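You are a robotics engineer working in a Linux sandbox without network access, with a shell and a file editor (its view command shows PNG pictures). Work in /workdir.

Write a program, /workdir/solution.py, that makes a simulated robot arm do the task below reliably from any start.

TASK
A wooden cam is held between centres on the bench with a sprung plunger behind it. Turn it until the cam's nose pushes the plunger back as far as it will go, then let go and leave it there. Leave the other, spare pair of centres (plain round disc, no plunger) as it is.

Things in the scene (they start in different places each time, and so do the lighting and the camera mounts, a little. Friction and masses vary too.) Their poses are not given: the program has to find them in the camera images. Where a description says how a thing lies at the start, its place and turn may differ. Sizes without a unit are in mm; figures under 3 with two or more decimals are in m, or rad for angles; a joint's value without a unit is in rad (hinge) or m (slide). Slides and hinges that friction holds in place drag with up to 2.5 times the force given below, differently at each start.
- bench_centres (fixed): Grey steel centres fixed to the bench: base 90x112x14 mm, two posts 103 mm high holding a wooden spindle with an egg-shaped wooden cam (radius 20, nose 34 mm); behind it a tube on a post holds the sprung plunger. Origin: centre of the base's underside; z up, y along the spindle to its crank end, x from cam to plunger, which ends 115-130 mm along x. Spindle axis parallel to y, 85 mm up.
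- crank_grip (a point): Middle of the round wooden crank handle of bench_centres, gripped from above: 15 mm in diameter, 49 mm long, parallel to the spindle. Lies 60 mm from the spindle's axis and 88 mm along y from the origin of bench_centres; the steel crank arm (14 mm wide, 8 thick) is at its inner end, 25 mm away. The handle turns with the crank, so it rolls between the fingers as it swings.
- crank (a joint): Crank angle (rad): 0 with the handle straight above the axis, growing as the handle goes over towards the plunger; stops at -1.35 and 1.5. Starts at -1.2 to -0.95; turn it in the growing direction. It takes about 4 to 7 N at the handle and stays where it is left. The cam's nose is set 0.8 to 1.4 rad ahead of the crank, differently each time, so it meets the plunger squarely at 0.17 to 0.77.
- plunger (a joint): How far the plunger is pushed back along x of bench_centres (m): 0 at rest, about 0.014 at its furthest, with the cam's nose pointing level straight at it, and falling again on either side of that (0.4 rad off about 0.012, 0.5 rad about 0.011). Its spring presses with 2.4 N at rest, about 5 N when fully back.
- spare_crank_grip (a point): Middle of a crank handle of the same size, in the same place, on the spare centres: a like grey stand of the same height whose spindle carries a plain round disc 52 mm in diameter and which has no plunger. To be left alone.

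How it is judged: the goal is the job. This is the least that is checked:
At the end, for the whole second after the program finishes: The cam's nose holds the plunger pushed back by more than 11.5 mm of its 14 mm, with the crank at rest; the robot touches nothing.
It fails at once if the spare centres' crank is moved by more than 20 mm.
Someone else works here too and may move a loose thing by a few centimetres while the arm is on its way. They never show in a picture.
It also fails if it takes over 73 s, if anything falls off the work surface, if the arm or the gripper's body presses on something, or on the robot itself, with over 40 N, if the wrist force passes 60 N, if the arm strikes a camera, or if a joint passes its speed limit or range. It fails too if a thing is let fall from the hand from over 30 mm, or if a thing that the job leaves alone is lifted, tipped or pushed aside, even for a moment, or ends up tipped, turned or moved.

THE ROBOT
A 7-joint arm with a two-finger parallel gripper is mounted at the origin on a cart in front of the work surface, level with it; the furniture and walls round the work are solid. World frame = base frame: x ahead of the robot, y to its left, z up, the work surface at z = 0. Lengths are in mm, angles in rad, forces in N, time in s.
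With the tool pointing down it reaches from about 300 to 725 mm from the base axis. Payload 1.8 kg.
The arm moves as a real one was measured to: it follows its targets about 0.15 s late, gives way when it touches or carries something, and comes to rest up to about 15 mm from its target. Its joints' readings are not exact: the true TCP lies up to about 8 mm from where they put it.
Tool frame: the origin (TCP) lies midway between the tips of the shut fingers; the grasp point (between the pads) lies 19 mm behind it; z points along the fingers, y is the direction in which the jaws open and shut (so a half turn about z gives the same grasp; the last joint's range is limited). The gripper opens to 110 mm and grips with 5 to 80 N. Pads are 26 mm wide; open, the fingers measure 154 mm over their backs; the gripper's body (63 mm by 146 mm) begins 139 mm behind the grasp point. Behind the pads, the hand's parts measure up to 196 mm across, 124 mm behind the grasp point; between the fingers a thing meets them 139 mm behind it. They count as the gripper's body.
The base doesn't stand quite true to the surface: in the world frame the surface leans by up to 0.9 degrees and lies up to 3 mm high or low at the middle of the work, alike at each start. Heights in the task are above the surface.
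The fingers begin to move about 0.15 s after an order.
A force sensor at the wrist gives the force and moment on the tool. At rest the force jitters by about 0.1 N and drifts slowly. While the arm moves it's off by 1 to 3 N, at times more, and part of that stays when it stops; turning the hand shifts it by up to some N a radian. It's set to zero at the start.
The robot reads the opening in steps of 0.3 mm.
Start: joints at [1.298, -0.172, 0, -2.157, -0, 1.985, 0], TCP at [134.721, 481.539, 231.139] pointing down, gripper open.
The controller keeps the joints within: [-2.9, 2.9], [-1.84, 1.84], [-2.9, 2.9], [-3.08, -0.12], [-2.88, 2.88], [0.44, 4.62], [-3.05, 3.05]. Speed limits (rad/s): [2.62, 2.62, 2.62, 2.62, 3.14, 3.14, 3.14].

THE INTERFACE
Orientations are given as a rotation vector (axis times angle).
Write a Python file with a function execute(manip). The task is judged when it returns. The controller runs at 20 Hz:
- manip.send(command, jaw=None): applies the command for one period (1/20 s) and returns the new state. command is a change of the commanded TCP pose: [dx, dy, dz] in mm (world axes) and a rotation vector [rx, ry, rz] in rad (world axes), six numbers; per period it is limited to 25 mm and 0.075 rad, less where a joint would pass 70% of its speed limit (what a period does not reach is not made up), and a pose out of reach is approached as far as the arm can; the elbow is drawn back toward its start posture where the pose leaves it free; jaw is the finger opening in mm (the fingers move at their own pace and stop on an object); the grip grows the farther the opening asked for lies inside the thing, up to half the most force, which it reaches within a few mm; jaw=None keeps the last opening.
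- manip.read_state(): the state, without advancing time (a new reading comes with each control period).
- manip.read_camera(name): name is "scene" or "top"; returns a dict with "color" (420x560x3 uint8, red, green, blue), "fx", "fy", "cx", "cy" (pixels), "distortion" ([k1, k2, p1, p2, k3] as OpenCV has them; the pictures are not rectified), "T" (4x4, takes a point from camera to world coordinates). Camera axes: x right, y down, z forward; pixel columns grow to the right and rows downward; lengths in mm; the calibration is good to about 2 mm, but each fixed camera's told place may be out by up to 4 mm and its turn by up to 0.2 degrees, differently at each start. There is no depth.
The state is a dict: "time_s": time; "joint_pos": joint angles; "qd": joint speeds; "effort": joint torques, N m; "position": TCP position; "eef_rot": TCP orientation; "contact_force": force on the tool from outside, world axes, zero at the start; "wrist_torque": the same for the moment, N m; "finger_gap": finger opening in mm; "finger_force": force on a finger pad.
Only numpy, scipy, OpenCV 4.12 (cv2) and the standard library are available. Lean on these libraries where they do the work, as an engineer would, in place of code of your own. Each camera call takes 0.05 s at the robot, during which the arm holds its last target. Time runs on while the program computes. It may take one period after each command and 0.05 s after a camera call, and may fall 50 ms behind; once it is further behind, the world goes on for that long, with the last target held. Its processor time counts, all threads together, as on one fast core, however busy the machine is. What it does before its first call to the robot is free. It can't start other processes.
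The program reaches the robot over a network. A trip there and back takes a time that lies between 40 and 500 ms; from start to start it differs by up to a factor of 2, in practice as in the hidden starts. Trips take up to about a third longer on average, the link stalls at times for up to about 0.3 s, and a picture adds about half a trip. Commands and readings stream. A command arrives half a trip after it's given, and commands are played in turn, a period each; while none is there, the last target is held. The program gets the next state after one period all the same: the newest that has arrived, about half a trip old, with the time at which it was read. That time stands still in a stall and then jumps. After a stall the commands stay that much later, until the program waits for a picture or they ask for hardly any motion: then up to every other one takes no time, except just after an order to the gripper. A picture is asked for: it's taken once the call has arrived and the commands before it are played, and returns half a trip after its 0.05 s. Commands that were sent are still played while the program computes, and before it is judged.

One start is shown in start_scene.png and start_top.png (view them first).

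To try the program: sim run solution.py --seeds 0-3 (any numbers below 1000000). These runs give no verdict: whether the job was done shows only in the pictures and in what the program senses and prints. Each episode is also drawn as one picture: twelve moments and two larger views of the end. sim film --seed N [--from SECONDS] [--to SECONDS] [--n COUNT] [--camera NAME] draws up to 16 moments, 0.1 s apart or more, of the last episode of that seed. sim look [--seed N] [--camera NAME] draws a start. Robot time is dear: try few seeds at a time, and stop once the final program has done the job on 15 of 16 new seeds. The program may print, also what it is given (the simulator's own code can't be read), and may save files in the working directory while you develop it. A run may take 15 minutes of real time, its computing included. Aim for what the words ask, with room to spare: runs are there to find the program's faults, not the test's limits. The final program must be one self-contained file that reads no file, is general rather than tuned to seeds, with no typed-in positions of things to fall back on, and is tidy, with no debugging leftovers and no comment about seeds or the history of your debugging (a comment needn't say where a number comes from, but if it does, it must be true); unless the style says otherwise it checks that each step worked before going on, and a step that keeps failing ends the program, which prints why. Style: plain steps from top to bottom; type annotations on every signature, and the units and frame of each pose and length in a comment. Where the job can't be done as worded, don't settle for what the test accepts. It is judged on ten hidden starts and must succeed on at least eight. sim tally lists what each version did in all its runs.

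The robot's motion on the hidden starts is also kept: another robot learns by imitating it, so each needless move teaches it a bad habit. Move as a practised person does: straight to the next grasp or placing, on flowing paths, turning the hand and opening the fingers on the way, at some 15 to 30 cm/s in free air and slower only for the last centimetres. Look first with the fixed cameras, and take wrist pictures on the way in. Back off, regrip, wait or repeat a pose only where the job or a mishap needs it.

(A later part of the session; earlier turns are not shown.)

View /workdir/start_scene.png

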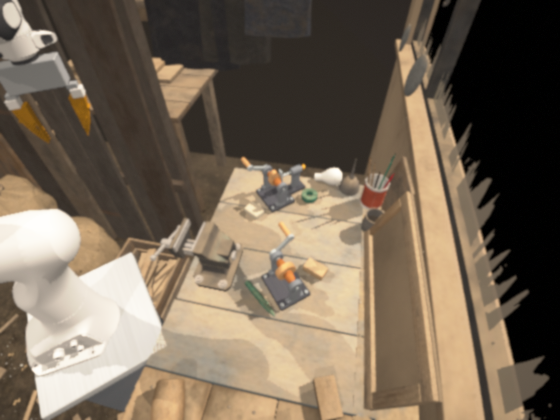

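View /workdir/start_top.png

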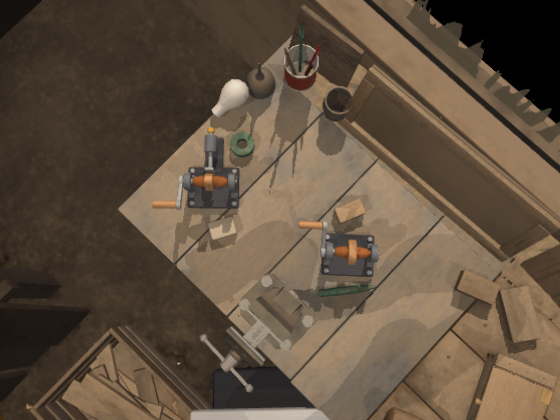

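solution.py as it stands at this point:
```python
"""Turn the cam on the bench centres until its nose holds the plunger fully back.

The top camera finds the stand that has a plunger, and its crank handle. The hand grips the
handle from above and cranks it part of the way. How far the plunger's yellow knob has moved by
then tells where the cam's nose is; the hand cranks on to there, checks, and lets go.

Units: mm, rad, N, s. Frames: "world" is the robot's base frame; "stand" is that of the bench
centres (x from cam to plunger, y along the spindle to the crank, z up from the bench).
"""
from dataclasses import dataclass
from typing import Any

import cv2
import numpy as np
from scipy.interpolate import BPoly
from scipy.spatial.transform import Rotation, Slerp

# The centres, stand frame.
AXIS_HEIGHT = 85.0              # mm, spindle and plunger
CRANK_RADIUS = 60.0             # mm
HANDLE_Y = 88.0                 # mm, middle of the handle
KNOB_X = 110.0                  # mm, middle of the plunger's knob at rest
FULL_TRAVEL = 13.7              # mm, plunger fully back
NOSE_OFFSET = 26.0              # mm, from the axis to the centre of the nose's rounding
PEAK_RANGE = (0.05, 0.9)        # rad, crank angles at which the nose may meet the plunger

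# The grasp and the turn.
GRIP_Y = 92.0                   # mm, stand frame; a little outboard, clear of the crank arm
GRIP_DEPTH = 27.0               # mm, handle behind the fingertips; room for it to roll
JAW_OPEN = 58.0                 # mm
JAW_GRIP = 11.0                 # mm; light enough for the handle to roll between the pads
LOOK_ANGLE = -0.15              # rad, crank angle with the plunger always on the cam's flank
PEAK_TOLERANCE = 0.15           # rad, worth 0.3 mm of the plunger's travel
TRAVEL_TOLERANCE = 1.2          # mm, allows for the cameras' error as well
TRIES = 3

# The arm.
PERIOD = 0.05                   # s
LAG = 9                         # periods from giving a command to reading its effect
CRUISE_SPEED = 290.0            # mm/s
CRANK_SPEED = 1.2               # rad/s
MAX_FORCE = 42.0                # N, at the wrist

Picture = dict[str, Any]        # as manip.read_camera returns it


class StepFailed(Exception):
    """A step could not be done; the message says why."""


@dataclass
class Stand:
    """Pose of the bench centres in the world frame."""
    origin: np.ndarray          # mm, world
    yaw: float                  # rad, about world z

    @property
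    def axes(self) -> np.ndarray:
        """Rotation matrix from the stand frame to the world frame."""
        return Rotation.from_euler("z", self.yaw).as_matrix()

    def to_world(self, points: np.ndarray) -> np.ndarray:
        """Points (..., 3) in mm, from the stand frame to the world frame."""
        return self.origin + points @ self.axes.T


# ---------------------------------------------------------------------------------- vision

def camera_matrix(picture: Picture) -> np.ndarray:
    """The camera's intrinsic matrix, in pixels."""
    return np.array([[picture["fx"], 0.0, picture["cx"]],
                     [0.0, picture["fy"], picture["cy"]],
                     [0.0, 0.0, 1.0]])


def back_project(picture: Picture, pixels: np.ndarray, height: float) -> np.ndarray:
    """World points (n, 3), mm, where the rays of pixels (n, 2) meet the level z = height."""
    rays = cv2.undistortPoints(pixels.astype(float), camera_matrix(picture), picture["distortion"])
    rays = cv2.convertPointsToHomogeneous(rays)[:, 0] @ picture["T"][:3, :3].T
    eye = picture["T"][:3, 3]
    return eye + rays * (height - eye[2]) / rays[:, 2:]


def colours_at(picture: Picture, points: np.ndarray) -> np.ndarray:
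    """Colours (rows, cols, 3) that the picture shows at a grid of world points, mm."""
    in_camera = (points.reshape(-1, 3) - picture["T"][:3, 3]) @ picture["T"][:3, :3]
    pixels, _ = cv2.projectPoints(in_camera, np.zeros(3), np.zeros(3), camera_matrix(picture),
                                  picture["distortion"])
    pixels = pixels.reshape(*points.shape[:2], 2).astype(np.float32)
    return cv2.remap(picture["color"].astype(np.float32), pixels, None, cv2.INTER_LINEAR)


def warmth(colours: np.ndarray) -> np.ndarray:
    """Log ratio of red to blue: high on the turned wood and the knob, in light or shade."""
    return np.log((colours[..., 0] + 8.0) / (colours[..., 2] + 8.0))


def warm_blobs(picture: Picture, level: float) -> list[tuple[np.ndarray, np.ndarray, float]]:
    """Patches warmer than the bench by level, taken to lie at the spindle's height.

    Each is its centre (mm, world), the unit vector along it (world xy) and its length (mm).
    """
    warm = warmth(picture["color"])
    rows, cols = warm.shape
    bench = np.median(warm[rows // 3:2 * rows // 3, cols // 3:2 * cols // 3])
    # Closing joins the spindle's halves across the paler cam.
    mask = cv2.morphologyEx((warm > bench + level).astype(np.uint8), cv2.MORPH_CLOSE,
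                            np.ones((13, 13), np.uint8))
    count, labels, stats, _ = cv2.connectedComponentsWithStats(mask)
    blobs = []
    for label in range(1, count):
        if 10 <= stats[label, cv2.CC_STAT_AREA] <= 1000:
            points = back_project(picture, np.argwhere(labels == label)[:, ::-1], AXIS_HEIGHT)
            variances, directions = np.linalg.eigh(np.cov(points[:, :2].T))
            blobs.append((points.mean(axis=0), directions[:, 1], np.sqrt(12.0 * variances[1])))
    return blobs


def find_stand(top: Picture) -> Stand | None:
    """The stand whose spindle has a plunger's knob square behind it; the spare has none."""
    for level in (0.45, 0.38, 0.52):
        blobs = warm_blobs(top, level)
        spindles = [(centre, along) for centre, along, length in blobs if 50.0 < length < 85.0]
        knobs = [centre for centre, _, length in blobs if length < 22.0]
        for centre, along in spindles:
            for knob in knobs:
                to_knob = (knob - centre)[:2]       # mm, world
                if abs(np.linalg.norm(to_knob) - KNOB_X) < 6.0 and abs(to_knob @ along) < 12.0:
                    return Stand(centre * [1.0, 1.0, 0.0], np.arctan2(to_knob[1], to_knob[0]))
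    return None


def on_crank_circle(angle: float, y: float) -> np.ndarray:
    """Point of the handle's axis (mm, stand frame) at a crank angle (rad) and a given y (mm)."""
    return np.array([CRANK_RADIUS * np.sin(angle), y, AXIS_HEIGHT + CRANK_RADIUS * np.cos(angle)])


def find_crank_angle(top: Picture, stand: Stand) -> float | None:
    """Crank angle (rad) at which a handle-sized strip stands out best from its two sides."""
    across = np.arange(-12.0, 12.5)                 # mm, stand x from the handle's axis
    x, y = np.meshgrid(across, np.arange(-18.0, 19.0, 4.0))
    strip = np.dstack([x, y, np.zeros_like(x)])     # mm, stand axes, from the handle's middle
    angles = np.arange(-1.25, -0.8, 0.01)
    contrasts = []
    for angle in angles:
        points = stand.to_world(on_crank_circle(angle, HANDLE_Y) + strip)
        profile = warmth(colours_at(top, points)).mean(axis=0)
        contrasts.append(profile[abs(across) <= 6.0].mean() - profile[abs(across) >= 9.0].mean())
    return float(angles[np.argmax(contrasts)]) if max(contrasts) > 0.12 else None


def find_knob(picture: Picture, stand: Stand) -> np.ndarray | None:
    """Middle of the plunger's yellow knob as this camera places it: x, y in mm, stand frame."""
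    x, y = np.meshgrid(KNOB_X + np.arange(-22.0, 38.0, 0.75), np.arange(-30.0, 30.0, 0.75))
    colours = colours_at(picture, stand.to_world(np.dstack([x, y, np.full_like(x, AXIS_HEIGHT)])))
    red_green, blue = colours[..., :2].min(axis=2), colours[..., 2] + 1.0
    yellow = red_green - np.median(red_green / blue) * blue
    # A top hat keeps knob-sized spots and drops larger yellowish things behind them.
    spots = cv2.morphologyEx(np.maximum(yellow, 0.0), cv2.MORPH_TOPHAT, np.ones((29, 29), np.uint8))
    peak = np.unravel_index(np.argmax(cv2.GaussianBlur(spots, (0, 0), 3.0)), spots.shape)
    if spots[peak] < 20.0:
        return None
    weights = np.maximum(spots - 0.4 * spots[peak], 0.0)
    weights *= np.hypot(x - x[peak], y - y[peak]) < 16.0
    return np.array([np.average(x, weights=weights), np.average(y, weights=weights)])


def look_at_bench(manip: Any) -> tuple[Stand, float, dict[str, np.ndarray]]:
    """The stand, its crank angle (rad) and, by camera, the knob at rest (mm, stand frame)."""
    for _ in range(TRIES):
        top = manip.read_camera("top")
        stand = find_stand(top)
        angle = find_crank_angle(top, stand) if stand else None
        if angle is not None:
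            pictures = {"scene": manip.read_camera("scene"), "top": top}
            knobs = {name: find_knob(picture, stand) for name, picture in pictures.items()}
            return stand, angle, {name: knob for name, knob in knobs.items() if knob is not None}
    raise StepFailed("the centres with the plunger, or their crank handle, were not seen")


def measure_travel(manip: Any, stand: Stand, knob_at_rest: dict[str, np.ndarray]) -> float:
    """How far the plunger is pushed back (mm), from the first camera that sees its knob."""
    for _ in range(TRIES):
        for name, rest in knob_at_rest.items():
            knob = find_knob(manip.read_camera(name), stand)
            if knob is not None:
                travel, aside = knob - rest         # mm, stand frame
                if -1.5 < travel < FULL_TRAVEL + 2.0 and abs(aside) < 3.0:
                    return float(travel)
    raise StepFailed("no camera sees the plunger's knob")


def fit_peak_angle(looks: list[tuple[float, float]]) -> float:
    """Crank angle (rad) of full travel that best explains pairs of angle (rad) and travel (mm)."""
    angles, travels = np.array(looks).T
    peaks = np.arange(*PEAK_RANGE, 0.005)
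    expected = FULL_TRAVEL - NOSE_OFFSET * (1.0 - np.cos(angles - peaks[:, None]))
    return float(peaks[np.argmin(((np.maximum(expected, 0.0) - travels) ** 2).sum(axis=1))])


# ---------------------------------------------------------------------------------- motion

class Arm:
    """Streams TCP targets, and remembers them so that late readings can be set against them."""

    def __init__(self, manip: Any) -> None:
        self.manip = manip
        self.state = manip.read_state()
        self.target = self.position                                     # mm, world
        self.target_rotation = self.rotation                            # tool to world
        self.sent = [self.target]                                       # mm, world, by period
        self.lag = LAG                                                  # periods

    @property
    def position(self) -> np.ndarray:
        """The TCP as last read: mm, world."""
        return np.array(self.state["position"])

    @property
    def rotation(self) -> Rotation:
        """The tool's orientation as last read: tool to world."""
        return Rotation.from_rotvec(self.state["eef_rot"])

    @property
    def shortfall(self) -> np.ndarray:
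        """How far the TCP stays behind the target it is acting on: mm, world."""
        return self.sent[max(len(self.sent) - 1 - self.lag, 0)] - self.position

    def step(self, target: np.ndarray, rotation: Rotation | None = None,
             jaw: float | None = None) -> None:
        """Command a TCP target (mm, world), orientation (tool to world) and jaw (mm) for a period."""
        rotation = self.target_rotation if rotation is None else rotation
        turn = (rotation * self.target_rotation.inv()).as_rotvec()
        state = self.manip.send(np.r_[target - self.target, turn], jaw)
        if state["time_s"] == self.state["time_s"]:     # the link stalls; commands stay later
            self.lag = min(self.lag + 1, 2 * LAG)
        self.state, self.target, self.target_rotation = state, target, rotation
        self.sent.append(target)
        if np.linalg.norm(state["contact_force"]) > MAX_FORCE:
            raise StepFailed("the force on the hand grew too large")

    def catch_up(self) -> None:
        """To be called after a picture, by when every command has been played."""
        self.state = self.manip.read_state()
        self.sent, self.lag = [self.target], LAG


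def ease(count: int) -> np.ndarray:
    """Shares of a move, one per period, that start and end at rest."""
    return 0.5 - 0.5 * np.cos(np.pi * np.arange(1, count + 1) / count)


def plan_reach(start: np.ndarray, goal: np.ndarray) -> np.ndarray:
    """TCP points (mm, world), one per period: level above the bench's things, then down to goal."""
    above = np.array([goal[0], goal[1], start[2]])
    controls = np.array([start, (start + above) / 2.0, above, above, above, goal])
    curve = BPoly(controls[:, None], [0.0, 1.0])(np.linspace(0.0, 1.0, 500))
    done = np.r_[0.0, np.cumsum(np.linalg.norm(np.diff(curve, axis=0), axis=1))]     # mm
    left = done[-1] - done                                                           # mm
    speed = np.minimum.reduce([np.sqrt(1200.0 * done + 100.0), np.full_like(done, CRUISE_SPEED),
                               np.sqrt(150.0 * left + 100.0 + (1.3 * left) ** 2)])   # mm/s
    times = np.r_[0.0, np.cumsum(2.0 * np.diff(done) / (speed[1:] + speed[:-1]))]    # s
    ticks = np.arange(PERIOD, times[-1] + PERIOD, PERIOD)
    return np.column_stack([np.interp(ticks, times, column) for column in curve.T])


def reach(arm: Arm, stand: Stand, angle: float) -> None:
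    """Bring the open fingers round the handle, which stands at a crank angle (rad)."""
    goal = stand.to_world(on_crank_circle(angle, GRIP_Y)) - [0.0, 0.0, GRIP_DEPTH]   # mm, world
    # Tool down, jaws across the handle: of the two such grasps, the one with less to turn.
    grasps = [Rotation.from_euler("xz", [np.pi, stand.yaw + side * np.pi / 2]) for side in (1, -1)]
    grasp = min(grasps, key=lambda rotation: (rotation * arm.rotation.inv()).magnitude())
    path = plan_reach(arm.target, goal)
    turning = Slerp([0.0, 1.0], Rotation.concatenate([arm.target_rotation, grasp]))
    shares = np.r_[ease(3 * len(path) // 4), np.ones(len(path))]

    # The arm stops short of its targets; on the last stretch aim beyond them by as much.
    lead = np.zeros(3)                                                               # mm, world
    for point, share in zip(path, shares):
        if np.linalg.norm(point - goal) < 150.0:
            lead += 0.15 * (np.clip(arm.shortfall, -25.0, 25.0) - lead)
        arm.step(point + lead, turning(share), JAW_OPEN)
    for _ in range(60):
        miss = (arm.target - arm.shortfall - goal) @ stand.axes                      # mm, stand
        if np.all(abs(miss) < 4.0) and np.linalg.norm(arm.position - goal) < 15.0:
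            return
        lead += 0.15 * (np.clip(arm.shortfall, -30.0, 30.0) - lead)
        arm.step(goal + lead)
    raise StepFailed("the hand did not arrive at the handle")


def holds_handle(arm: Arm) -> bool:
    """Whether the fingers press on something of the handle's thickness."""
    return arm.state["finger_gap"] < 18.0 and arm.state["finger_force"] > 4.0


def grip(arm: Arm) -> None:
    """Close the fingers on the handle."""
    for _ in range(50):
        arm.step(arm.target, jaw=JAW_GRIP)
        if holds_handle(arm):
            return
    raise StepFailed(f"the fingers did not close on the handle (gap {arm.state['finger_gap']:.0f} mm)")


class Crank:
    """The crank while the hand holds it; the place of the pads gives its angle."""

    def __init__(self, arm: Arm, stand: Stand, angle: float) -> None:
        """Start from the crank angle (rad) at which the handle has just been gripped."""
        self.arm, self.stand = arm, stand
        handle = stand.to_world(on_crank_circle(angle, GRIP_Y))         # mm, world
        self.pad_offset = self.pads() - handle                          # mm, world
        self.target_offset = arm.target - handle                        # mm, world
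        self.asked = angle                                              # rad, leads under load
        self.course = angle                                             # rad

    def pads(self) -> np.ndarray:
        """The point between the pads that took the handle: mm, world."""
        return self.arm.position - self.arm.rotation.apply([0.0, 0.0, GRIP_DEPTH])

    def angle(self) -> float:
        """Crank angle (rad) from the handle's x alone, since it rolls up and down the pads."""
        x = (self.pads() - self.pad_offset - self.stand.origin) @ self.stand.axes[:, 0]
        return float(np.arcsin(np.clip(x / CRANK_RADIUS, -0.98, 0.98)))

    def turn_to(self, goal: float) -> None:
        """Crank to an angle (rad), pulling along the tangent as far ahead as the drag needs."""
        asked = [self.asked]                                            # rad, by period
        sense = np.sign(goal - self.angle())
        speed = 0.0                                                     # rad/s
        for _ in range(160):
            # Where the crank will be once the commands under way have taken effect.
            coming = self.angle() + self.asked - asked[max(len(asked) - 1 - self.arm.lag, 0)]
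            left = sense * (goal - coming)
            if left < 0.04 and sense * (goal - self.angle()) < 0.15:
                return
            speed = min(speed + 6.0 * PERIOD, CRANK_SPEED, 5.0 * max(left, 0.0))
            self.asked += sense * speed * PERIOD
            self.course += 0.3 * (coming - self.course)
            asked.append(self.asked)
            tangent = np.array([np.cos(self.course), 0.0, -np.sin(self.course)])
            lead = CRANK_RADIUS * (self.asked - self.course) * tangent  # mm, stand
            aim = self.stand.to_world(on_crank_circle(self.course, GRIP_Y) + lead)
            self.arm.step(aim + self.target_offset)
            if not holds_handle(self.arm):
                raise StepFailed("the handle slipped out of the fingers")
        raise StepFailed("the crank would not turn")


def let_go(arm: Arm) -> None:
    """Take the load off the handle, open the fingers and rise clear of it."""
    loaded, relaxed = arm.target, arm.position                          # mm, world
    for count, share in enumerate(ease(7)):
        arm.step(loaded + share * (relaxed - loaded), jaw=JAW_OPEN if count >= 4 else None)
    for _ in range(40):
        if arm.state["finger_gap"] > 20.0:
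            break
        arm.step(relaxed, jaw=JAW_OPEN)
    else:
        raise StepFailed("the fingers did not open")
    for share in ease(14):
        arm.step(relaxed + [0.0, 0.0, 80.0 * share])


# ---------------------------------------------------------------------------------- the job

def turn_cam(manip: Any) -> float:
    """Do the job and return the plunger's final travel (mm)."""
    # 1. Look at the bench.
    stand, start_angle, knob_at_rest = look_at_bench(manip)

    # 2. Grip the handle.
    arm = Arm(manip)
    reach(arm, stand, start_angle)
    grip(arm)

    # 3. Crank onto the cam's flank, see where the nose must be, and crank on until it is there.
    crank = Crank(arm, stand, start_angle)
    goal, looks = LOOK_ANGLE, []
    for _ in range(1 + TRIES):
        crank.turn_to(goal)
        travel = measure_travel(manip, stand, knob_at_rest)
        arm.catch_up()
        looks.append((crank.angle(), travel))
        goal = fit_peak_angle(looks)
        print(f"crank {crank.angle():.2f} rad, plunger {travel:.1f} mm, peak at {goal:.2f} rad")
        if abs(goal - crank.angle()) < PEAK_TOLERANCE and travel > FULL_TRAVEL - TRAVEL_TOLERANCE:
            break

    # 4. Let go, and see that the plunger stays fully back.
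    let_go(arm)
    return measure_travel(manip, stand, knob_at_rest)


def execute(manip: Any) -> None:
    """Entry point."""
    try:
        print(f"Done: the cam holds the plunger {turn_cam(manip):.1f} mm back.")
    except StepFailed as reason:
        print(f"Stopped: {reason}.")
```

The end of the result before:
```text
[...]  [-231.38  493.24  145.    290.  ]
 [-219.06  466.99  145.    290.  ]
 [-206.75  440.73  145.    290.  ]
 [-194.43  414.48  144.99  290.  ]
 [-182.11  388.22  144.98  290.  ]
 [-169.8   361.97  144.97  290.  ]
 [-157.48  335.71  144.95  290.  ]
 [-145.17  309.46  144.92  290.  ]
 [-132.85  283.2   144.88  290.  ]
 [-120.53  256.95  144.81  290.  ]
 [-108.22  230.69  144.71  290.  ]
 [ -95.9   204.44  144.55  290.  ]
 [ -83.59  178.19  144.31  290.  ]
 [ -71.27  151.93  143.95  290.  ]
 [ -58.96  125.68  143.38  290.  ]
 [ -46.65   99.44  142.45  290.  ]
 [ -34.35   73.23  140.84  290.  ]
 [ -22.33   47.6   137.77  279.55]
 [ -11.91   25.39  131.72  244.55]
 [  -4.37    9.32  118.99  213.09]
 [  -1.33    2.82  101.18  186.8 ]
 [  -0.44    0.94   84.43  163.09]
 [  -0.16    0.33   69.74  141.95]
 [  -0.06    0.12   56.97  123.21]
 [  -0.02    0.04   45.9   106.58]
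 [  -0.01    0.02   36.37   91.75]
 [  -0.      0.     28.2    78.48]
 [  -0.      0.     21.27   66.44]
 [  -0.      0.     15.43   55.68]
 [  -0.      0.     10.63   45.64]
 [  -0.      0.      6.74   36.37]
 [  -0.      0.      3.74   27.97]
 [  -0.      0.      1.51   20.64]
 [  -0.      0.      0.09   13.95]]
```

```bash
cd /workdir; sed -i 's/(start + above) \/ 2.0, above, above, above, goal\]/(start + above) \/ 2.0, above, above, goal]/; s/np.sqrt(150.0 \* left + 100.0 + (1.3 \* left) \*\* 2)/np.sqrt(200.0 * left + 150.0 + (1.3 * left) ** 2)/' solution.py
cat solution.py wrap_tail.py > dev.py; sim run dev.py --seeds 2; sim run dev.py --seeds 9
cat > an4.py <<'E'
import pickle,cv2,numpy as np,sys
from solution import *
np.set_printoptions(precision=1,suppress=True,linewidth=220,floatmode='fixed',sign=' ')
log,pics=pickle.load(open(f'logs/w_{sys.argv[1]}.pkl','rb'));step=int(sys.argv[2])
st=find_stand(pics[0][2]);a0=find_crank_angle(pics[0][2],st);print(st,a0,on_crank_circle(a0,GRIP_Y))
cmd=pics[1][3]['position'].copy();A=st.axes
for i,(c,j,S) in enumerate(log):
    cmd=cmd+c[:3]
    for n,k,p,s in pics:
        if k==i: print('PIC',n,round(s['time_s'],2),np.round(find_knob(p,st),2).tolist() if find_knob(p,st) is not None else None)
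    if i%step==0: print(i,f"{S['time_s']:.2f}",j,(cmd-st.origin)@A,(S['position']-st.origin)@A,'F',S['contact_force']@A,round(S['finger_gap'],1),round(S['finger_force'],1))
for n,k,p,s in pics[-2:]: print('PIC',n,np.round(find_knob(p,st),2).tolist() if find_knob(p,st) is not None else None)
E
```

```text
seed 2: ran (17.05 s)
  peaks (forces smoothed over 0.04 s; joint_speed as a share of its limit): {'wrist_N': 17.69, 'joint_speed': 0.26}
  printed:
    crank -0.20 rad, plunger 7.1 mm, peak at 0.53 rad
    crank 0.75 rad, plunger 12.7 mm, peak at 0.52 rad
    crank 0.61 rad, plunger 13.0 mm, peak at 0.52 rad
    Done: the cam holds the plunger 13.0 mm back.
    d02db0
seed 2 drawn, picture: /workdir/pics/film_14_2.png
1 run
seed 9: ran (11.64 s)
  peaks (forces smoothed over 0.04 s; joint_speed as a share of its limit): {'wrist_N': 19.56, 'joint_speed': 0.25}
  printed:
    crank -0.17 rad, plunger 9.8 mm, peak at 0.38 rad
    crank 0.51 rad, plunger 13.7 mm, peak at 0.39 rad
    Done: the cam holds the plunger 13.2 mm back.
    f6877c
seed 9 drawn, picture: /workdir/pics/film_15_9.png
1 run
```

```bash
cd /workdir; python3 an4.py d02db0 3; python3 an4.py f6877c 2
```

View /workdir/pics/film_14_2.png

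```text
Stand(origin=array([651.8, -38.2,   0.0]), yaw=np.float64(-0.7404506014701092)) -0.9699999999999998 [-49.5  92.0 118.9]
PIC top 0.31 [111.05, 1.28]
PIC scene 0.78 [104.47, 1.78]
0 0.82 58.0 [-730.6   35.0  229.5] [-732.3   34.8  229.5] F [ 0.1  0.3 -0.0] 110.5 0.0
3 0.97 58.0 [-718.3   36.0  229.5] [-732.3   34.8  229.5] F [-0.0  0.1  0.1] 110.5 0.0
6 1.12 58.0 [-692.2   38.2  229.5] [-732.3   34.8  229.5] F [ 0.2  0.0  0.0] 110.5 0.0
9 1.27 58.0 [-652.9   41.5  229.5] [-731.8   35.1  229.5] F [-1.0 -1.0  0.0] 96.4 0.0
12 1.42 58.0 [-609.6   45.1  229.5] [-722.1   39.0  228.8] F [-0.2 -0.6 -2.5] 60.4 0.0
15 1.57 58.0 [-566.2   48.7  229.5] [-693.1   45.7  227.0] F [-2.8  0.3 -0.4] 58.1 0.0
18 1.73 58.0 [-522.9   52.4  229.4] [-646.8   51.6  227.1] F [ 1.0 -0.6 -1.6] 58.1 0.0
21 1.87 58.0 [-479.5   56.0  229.3] [-602.8   54.1  228.5] F [ 0.9 -0.2  0.1] 58.1 0.0
24 2.02 58.0 [-436.2   59.6  229.1] [-556.7   55.5  229.3] F [-2.4  0.4 -0.5] 58.1 0.0
27 2.17 58.0 [-392.8   63.2  228.8] [-515.8   57.1  229.1] F [-1.6  0.4  0.5] 58.1 0.0
30 2.32 58.0 [-349.5   66.9  228.3] [-472.6   55.8  227.9] F [ 0.3  0.9 -1.1] 58.1 0.0
33 2.48 58.0 [-306.1   70.5  227.5] [-428.5   53.9  228.8] F [-0.8 -1.8 -0.2] 58.1 0.0
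36 2.62 58.0 [-262.8   74.1  226.2] [-386.3   55.3  230.4] F [-0.0 -0.9  0.3] 58.1 0.0
39 2.77 58.0 [-219.5   77.8  224.2] [-344.4   57.5  230.0] F [-2.0  1.5 -2.6] 58.1 0.0
42 2.92 58.0 [-176.3   81.4  220.8] [-299.1   59.8  228.8] F [-1.9  0.0 -0.2] 58.1 0.0
45 3.08 58.0 [-134.8   86.6  214.5] [-253.8   63.6  227.4] F [-0.5 -0.3 -0.4] 58.1 0.0
48 3.23 58.0 [-99.1  93.2 203.5] [-210.9   68.0  225.4] F [ 1.4 -1.1 -0.4] 58.1 0.0
51 3.37 58.0 [-73.5  97.2 186.1] [-169.9   72.8  222.0] F [ 0.3 -1.8  0.9] 58.1 0.0
54 3.52 58.0 [-61.4  98.5 164.0] [-127.6   79.4  215.4] F [ 0.0  2.2  1.7] 58.1 0.0
57 3.67 58.0 [-57.3  98.9 143.7] [-89.7  87.5 202.0] F [ 1.6 -2.6  1.9] 58.1 0.0
60 3.82 58.0 [-56.4  98.5 128.2] [-68.2  91.3 182.1] F [ 0.4  0.5  1.8] 58.1 0.0
63 3.97 58.0 [-55.1  98.6 117.5] [-60.5  89.9 157.5] F [ 0.7  0.9 -0.5] 58.1 0.0
66 4.12 58.0 [-52.7  99.7 109.5] [-59.8  89.6 137.1] F [-0.3 -1.2 -0.3] 58.1 0.0
69 4.27 58.0 [-50.5 100.0 102.7] [-58.7  91.7 125.5] F [ 0.5  0.7 -0.2] 58.1 0.0
72 4.42 58.0 [-49.3  99.3  97.2] [-57.2  93.4 116.0] F [-0.5 -0.8 -0.1] 58.1 0.0
75 4.57 58.0 [-48.4  98.4  94.3] [-55.9  94.8 108.9] F [ 0.3  0.6 -0.1] 58.1 0.0
78 4.70 11.0 [-47.8  98.0  93.8] [-54.9  95.8 103.1] F [ 0.4 -0.7  1.0] 58.1 0.0
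81 4.87 11.0 [-47.8  98.0  93.8] [-53.9  96.5  97.1] F [ 0.2 -0.1 -0.1] 58.1 0.0
84 5.02 11.0 [-47.8  98.0  93.8] [-52.8  96.2  94.4] F [-0.3 -0.2 -0.7] 58.1 0.0
87 5.17 11.0 [-47.8  98.0  93.8] [-52.0  96.0  93.7] F [ 0.2 -0.6 -0.2] 43.9 0.0
90 5.33 11.0 [-47.8  98.0  93.8] [-47.4  96.1  93.5] F [ 0.5 -0.1  0.1] 12.5 8.0
93 5.47 None [-44.7  98.0  98.2] [-47.6  96.1  93.4] F [ 1.3 -0.8  3.2] 11.9 30.7
96 5.62 None [-37.5  98.0 106.3] [-47.6  96.1  93.4] F [ 1.4 -0.8  2.9] 11.9 31.0
99 5.77 None [-28.7  98.0 112.8] [-47.5  96.1  93.5] F [ 1.1 -0.9  1.7] 11.9 31.0
102 5.92 None [-18.9  98.0 117.6] [-47.0  96.4  93.9] F [-3.8 -3.1 -2.0] 11.9 31.0
105 6.07 None [ -8.8  98.0 121.6] [-46.5  96.4  94.8] F [-5.5 -1.1 -8.5] 11.9 30.9
108 6.22 None [   0.8   98.0  124.6] [-43.1  96.3  99.7] F [ -6.0   0.0 -10.7] 11.9 30.8
111 6.36 None [   7.6   98.0  125.3] [-38.5  96.1 105.3] F [-9.4  0.1 -9.2] 11.5 30.7
114 6.53 None [  12.6   98.0  125.4] [-32.2  95.7 111.5] F [-9.7  0.1 -8.4] 11.5 30.8
117 6.67 None [  16.9   98.0  125.9] [-28.1  95.5 114.6] F [-12.8  -1.2  -6.2] 11.9 30.9
120 6.82 None [  20.9   98.0  126.5] [-24.8  95.3 116.8] F [-13.1   0.3  -3.4] 11.9 30.9
123 6.97 None [  23.9   98.0  126.5] [-22.2  95.2 118.4] F [-14.3  -1.4  -2.5] 11.9 30.8
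126 7.12 None [  26.1   98.0  126.2] [-19.2  95.2 120.0] F [-14.3  -1.1  -1.4] 11.5 30.8
129 7.27 None [  27.7   98.0  126.0] [-16.4  95.1 121.3] F [-14.7  -2.5  -0.1] 11.5 30.8
PIC scene 7.73 [111.55, -0.86]
132 7.88 None [  33.1   98.0  126.5] [-11.5  95.0 122.9] F [-15.3  -3.0   0.9] 11.9 30.9
135 8.03 None [  44.3   98.0  123.6] [-11.5  95.0 122.9] F [-15.3  -2.7   1.0] 11.9 30.9
138 8.18 None [  55.1   98.0  116.3] [-11.0  95.0 123.1] F [-15.2  -2.9   0.9] 11.9 30.9
141 8.34 None [  62.7   98.0  106.5] [ -5.7  94.9 124.5] F [-16.5  -2.0   2.2] 11.9 31.0
144 8.47 None [ 64.8  98.0  99.6] [   4.2   94.8  125.3] F [-13.8  -2.1   7.8] 11.9 30.9
147 8.62 None [ 64.5  98.0  95.5] [  17.0   94.9  123.4] F [-13.8  -3.0   8.4] 11.9 30.9
PIC scene 9.19 [117.2, -1.06]
150 9.23 None [ 61.7  98.0  92.4] [  41.7   94.6  106.9] F [-6.1 -1.2 12.0] 11.5 30.6
153 9.39 None [ 55.4  98.0  94.5] [  41.7   94.6  106.9] F [-6.0 -1.0 12.1] 11.5 30.6
156 9.54 None [ 53.0  98.0  97.1] [  41.7   94.6  106.9] F [-6.1 -1.3 11.8] 11.5 30.6
159 9.70 None [ 52.3  98.0  98.6] [  41.6   94.7  106.8] F [-4.9 -2.7 13.3] 11.5 30.7
162 9.85 None [ 50.2  98.0  99.8] [  41.7   94.7  106.8] F [-4.6 -3.3 12.2] 11.5 30.7
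165 10.00 None [  46.5   98.0  101.9] [  41.7   94.7  107.0] F [-4.5 -3.3 11.0] 11.5 30.7
168 10.14 None [  43.8   98.0  103.8] [  41.7   94.7  107.0] F [-4.1 -3.2  9.8] 11.5 30.8
171 10.28 None [  42.1   98.0  105.1] [  41.7   94.7  107.1] F [-2.8 -3.3  8.6] 11.5 30.8
174 10.43 None [  39.7   98.0  106.7] [  41.7   94.8  107.2] F [-1.3 -3.1  6.8] 11.9 30.9
177 10.60 None [  36.9   98.0  108.5] [  41.8   94.9  107.4] F [-0.3 -2.9  5.0] 11.9 31.0
180 10.75 None [  34.4   98.0  110.2] [  41.9   95.0  107.5] F [ 0.8 -2.3  3.3] 11.9 31.1
183 10.89 None [  32.3   98.0  111.6] [  41.9   95.1  107.6] F [ 1.9 -2.7  2.9] 11.9 31.2
186 11.03 None [  30.0   98.0  113.2] [  41.9   95.2  107.7] F [ 3.4 -2.5  0.6] 11.9 31.2
189 11.19 None [  27.5   98.0  114.9] [  42.0   95.3  107.8] F [ 4.4 -2.3 -0.6] 11.9 31.2
192 11.34 None [  25.1   98.0  116.4] [  42.0   95.4  107.9] F [ 5.2 -2.2 -2.1] 11.9 31.3
195 11.50 None [  22.9   98.0  117.8] [  42.0   95.5  108.1] F [ 6.5 -2.4 -3.6] 11.9 31.3
198 11.64 None [  20.7   98.0  119.3] [  41.7   95.5  108.5] F [ 6.8 -1.9 -4.6] 11.9 31.3
201 11.79 None [  18.7   98.0  120.5] [  40.9   95.5  109.2] F [ 7.8 -1.8 -4.8] 11.9 31.3
204 11.93 None [  17.0   98.0  121.4] [  40.1   95.6  109.9] F [ 8.5 -1.6 -5.6] 11.9 31.3
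PIC scene 12.45 [117.46, -1.03]
207 12.56 None [  20.4   97.5  120.0] [  37.0   95.6  112.7] F [ 9.3 -1.7 -6.8] 11.9 31.4
210 12.69 58.0 [  33.2   96.1  114.3] [  37.0   95.6  112.7] F [ 9.4 -1.6 -6.8] 11.9 31.4
213 12.85 58.0 [  37.1   95.6  112.6] [  37.0   95.6  112.7] F [ 9.2 -1.5 -6.8] 11.9 31.4
216 13.00 58.0 [  37.1   95.6  112.6] [  37.4   95.2  112.6] F [ 5.8  2.2 -5.8] 11.9 31.3
219 13.15 58.0 [  37.1   95.6  112.6] [  38.0   94.5  112.4] F [-0.3 -0.2 -0.0] 28.7 0.0
222 13.31 None [  37.1   95.6  121.3] [  39.6   92.7  112.3] F [-0.0 -0.0 -0.2] 56.8 0.0
225 13.46 None [  37.1   95.6  143.7] [  39.4   93.0  112.2] F [ 0.3 -0.3  0.2] 58.1 0.0
228 13.61 None [  37.1   95.6  170.0] [  39.0   93.6  112.4] F [ 0.0 -0.7 -0.6] 58.1 0.0
231 13.75 None [  37.1   95.6  188.6] [  41.7   96.2  118.8] F [ 0.6 -0.6 -2.6] 58.1 0.0
PIC scene 14.32 [117.47, -1.08]
234 14.36 None [  37.1   95.6  192.6] [  41.4   96.1  193.9] F [ 0.3 -0.4  0.1] 58.1 0.0
237 14.50 None [  37.1   95.6  192.6] [  41.0   95.8  191.8] F [ 0.4 -0.4 -0.2] 58.1 0.0
240 14.67 None [  37.1   95.6  192.6] [  41.0   95.8  191.5] F [ 0.1  0.4  0.3] 58.1 0.0
PIC top [124.2, 0.14]
PIC scene [117.44, -1.13]
Stand(origin=array([ 502.6, -131.1,    0.0]), yaw=np.float64(0.031768920680476605)) -0.9399999999999997 [-48.5  92.0 120.4]
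PIC top 0.19 [110.39, -0.42]
PIC scene 0.47 [106.31, 3.28]
0 0.51 58.0 [-347.4  622.6  229.5] [-348.2  624.0  229.5] F [-0.1 -0.1 -0.3] 110.5 0.0
2 0.61 58.0 [-344.2  616.8  229.5] [-348.2  624.0  229.5] F [-0.1 -0.0 -0.1] 110.5 0.0
4 0.72 58.0 [-337.8  605.5  229.5] [-348.2  624.0  229.5] F [-0.2 -0.1 -0.1] 110.5 0.0
6 0.81 58.0 [-328.5  589.0  229.5] [-348.2  624.0  229.5] F [-0.5  0.2  0.0] 103.6 0.0
8 0.92 58.0 [-316.2  567.2  229.5] [-345.9  622.5  228.9] F [-0.4  0.7 -0.2] 68.0 0.0
10 1.01 58.0 [-302.0  542.0  229.5] [-341.5  618.2  227.6] F [-0.8  0.7 -1.2] 59.4 0.0
12 1.12 58.0 [-287.8  516.7  229.5] [-332.3  607.0  226.3] F [-0.5  1.0  0.3] 58.1 0.0
14 1.21 58.0 [-273.5  491.5  229.5] [-319.9  590.7  226.0] F [-1.4  2.3  0.4] 58.1 0.0
16 1.32 58.0 [-259.3  466.2  229.4] [-302.2  563.7  226.8] F [ 0.5  1.8 -1.3] 58.1 0.0
18 1.42 58.0 [-245.1  440.9  229.4] [-286.3  535.8  228.2] F [-0.3  1.1 -0.9] 58.1 0.0
20 1.51 58.0 [-230.8  415.7  229.3] [-273.1  510.6  229.2] F [ 2.3  0.7 -1.0] 58.1 0.0
22 1.62 58.0 [-216.6  390.4  229.1] [-258.6  481.9  229.6] F [-0.8 -1.1  0.2] 58.1 0.0
24 1.72 58.0 [-202.4  365.1  228.9] [-244.9  456.1  229.5] F [-0.2  0.3  1.1] 58.1 0.0
26 1.82 58.0 [-188.1  339.9  228.6] [-230.7  430.3  229.2] F [ 0.3 -2.2  1.0] 58.1 0.0
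28 1.91 58.0 [-173.9  314.6  228.1] [-217.5  406.6  229.0] F [-0.0 -0.7  0.3] 58.1 0.0
30 2.02 58.0 [-159.7  289.4  227.5] [-202.0  378.7  228.9] F [-0.3 -2.6 -0.2] 58.1 0.0
32 2.10 58.0 [-145.4  264.1  226.5] [-190.2  357.2  228.8] F [ 1.0  0.8 -1.9] 58.1 0.0
34 2.22 58.0 [-131.2  238.9  225.2] [-173.9  327.3  228.5] F [ 0.7  1.7  0.1] 58.1 0.0
36 2.32 58.0 [-117.0  213.7  223.3] [-160.1  301.6  227.9] F [ 0.0 -0.3 -0.8] 58.1 0.0
38 2.41 58.0 [-102.8  188.5  220.6] [-149.5  277.3  225.9] F [ 2.5  1.5  1.4] 58.1 0.0
40 2.52 58.0 [-91.1 167.3 216.7] [-138.5  248.8  223.6] F [ 1.1  0.7  0.2] 58.1 0.0
42 2.62 58.0 [-81.2 150.6 211.2] [-128.4  223.3  223.3] F [ 0.0 -0.4  1.3] 58.1 0.0
44 2.72 58.0 [-71.6 136.0 202.3] [-117.5  198.2  222.9] F [ 0.2  0.3  1.6] 58.1 0.0
46 2.82 58.0 [-63.7 125.1 189.7] [-105.4  175.4  220.7] F [ 0.6 -1.2  1.1] 58.1 0.0
48 2.92 58.0 [-58.1 118.4 174.9] [-94.7 156.6 215.8] F [ 1.1  1.1  0.8] 58.1 0.0
50 3.01 58.0 [-54.6 114.3 160.8] [-85.7 142.3 209.0] F [-0.0 -0.4 -0.2] 58.1 0.0
52 3.12 58.0 [-52.4 111.5 148.8] [-76.3 128.0 197.3] F [-0.4 -1.2  1.4] 58.1 0.0
54 3.22 58.0 [-50.8 109.4 139.4] [-69.7 119.0 183.8] F [-0.1 -1.2 -0.1] 58.1 0.0
56 3.32 58.0 [-49.2 107.1 131.6] [-64.3 113.2 169.9] F [ 1.0 -0.6  1.5] 58.1 0.0
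58 3.42 58.0 [-47.8 104.9 124.6] [-60.7 109.8 156.0] F [ 0.0  0.3 -0.4] 58.1 0.0
60 3.51 58.0 [-46.7 103.0 118.7] [-58.8 107.2 144.7] F [-1.6 -0.3  0.1] 58.1 0.0
62 3.62 58.0 [-45.7 101.5 113.3] [-57.0 104.5 135.1] F [-0.3 -0.1 -0.2] 58.1 0.0
64 3.72 58.0 [-44.9 100.5 108.5] [-55.5 102.4 128.6] F [-0.6 -1.3 -0.5] 58.1 0.0
66 3.81 58.0 [-44.4  99.8 104.5] [-54.3 100.6 123.6] F [-0.2  0.0 -0.4] 58.1 0.0
68 3.91 58.0 [-43.9  99.1 101.3] [-53.3  99.0 118.3] F [-0.9 -1.0  0.2] 58.1 0.0
70 4.01 None [-43.5  98.4  99.4] [-52.5  97.9 113.3] F [ 0.1 -0.1 -0.5] 58.1 0.0
72 4.10 None [-43.1  97.8  98.5] [-51.9  97.3 109.1] F [-0.3 -0.5 -0.7] 58.1 0.0
74 4.22 11.0 [-42.9  97.5  98.0] [-51.1  96.6 104.6] F [ 0.1  0.2  0.3] 58.1 0.0
76 4.32 11.0 [-42.9  97.5  98.0] [-50.5  95.9 101.8] F [-0.1  0.1 -0.1] 58.1 0.0
78 4.41 11.0 [-42.9  97.5  98.0] [-50.1  95.3 100.3] F [-0.3  0.5 -0.0] 58.1 0.0
80 4.51 11.0 [-42.9  97.5  98.0] [-49.8  94.7  99.6] F [-0.2  0.3 -0.3] 58.1 0.0
82 4.61 11.0 [-42.9  97.5  98.0] [-49.7  94.6  99.6] F [-0.2  0.1  0.0] 32.0 0.0
84 4.71 11.0 [-42.9  97.5  98.0] [-49.6  94.8  99.9] F [-1.1 -0.1 -0.1] 13.5 2.9
86 4.81 None [-42.3  97.5  98.7] [-49.7  94.8  99.9] F [ 0.1 -0.1 -0.5] 11.9 29.8
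88 4.91 None [-39.6  97.5 102.3] [-49.7  94.8  99.9] F [-0.0  0.2 -0.4] 11.9 31.8
90 5.02 None [-34.9  97.5 107.7] [-49.7  94.8  99.9] F [-0.3 -0.1 -0.1] 11.9 31.9
92 5.11 None [-29.4  97.5 112.4] [-49.7  94.8  99.9] F [-0.0 -0.2 -0.8] 11.9 31.9
94 5.22 None [-23.3  97.5 116.4] [-49.6  94.8 100.1] F [ 0.0 -0.6 -4.4] 11.9 31.9
96 5.32 None [-16.7  97.5 119.5] [-49.1  94.9 100.3] F [-5.2 -0.7 -5.1] 11.9 31.8
98 5.42 None [-10.0  97.5 122.0] [-48.2  94.9 101.3] F [-6.8 -0.5 -5.8] 11.9 31.9
100 5.51 None [ -4.1  97.5 123.8] [-46.5  94.9 103.9] F [-9.3 -0.4 -5.6] 11.9 31.9
102 5.61 None [   1.0   97.5  125.0] [-43.9  94.8 107.4] F [-10.1  -0.9  -6.1] 11.9 32.0
104 5.71 None [   5.3   97.5  125.9] [-41.1  94.8 110.6] F [-12.4  -2.9  -4.5] 11.9 31.9
106 5.82 None [   9.1   97.5  126.6] [-38.9  94.7 113.0] F [-14.2  -1.0  -3.0] 11.9 31.9
108 5.92 None [  13.0   97.5  127.5] [-37.0  94.7 114.9] F [-16.2  -0.8  -1.2] 11.9 31.9
110 6.02 None [  16.7   97.5  128.4] [-34.6  94.7 117.0] F [-16.0  -0.4   1.0] 11.9 32.0
112 6.11 None [  19.8   97.5  128.7] [-31.9  94.7 119.2] F [-16.9  -1.3   1.9] 11.9 32.0
114 6.21 None [  22.2   97.5  128.6] [-28.9  94.6 121.4] F [-16.9  -0.7  -0.5] 11.9 31.8
116 6.32 None [  23.6   97.5  128.0] [-24.9  94.6 123.7] F [-17.3  -0.6   4.6] 11.9 32.3
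118 6.42 None [  24.4   97.5  127.4] [-20.6  94.6 125.9] F [-17.1  -0.9   5.4] 11.9 32.0
PIC scene 6.78 [116.11, 3.18]
120 6.83 None [  25.4   97.5  127.1] [-12.2  94.5 128.8] F [-16.6  -0.7   9.4] 11.9 32.3
122 6.93 None [  30.0   97.5  127.1] [-12.1  94.5 128.8] F [-16.5  -0.8   9.5] 11.9 32.3
124 7.03 None [  37.4   97.5  125.9] [-12.1  94.5 128.9] F [-16.5  -0.9   8.8] 11.9 32.3
126 7.13 None [  44.8   97.5  122.7] [-11.3  94.5 129.1] F [-16.7  -0.8   8.2] 11.9 32.3
128 7.23 None [  49.6   97.5  118.0] [ -7.3  94.5 130.2] F [-17.1  -0.7   9.7] 11.9 32.2
130 7.33 None [  49.6   97.5  113.6] [ -0.5  94.4 131.1] F [-13.1  -1.9   8.2] 11.9 32.0
132 7.43 None [  48.9   97.5  111.0] [   8.8   94.3  130.0] F [-13.3  -1.6  11.6] 11.9 32.0
134 7.53 None [  48.4   97.5  109.7] [  15.6   94.2  127.4] F [-11.0  -2.0  12.2] 11.9 32.0
PIC scene 7.79 [119.96, 3.11]
136 7.90 None [  44.4   96.8  111.9] [  27.8   94.1  121.0] F [-6.9 -0.5 12.5] 11.9 31.8
138 8.00 None [  35.5   95.4  116.8] [  27.8   94.1  121.0] F [-6.9 -0.7 12.7] 11.9 31.8
140 8.10 58.0 [  28.4   94.3  120.7] [  27.8   94.1  121.0] F [-6.9 -0.4 12.7] 11.9 31.8
142 8.20 58.0 [  27.4   94.1  121.3] [  27.8   93.9  121.2] F [-5.0  0.9  9.2] 11.9 31.8
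144 8.29 58.0 [  27.4   94.1  121.3] [  27.5   93.9  121.3] F [-0.2  1.5  4.9] 11.9 31.8
146 8.40 None [  27.4   94.1  122.3] [  26.1   92.6  119.9] F [-0.4  0.2 -0.9] 40.9 0.0
148 8.50 None [  27.4   94.1  130.0] [  24.0   91.1  118.5] F [-0.8 -0.1 -0.2] 55.8 0.0
150 8.60 None [  27.4   94.1  144.0] [  23.6   91.1  118.6] F [-0.4  0.0 -0.3] 57.8 0.0
152 8.70 None [  27.4   94.1  161.3] [  24.3   91.8  120.1] F [-0.3  0.6 -0.9] 58.1 0.0
154 8.80 None [  27.4   94.1  178.7] [  26.4   92.5  125.0] F [-0.7  0.8 -1.2] 58.1 0.0
156 8.90 None [  27.4   94.1  192.6] [  31.3   92.6  136.4] F [ 2.5  1.0 -2.1] 58.1 0.0
158 9.00 None [  27.4   94.1  200.3] [  34.0   93.0  154.6] F [-0.0  0.3 -1.2] 58.1 0.0
PIC scene 9.32 [119.47, 3.33]
160 9.37 None [  27.4   94.1  201.3] [  31.3   94.6  202.6] F [ 0.0  0.3  0.0] 58.1 0.0
162 9.47 None [  27.4   94.1  201.3] [  30.4   94.7  201.5] F [-0.0 -0.4 -0.4] 58.1 0.0
164 9.57 None [  27.4   94.1  201.3] [  30.3   94.8  200.7] F [-0.4 -0.4 -0.4] 58.1 0.0
166 9.67 None [  27.4   94.1  201.3] [  30.2   94.7  200.6] F [ 0.0 -0.3 -0.3] 58.1 0.0
PIC top [123.51, -0.59]
PIC scene [119.49, 3.29]
```

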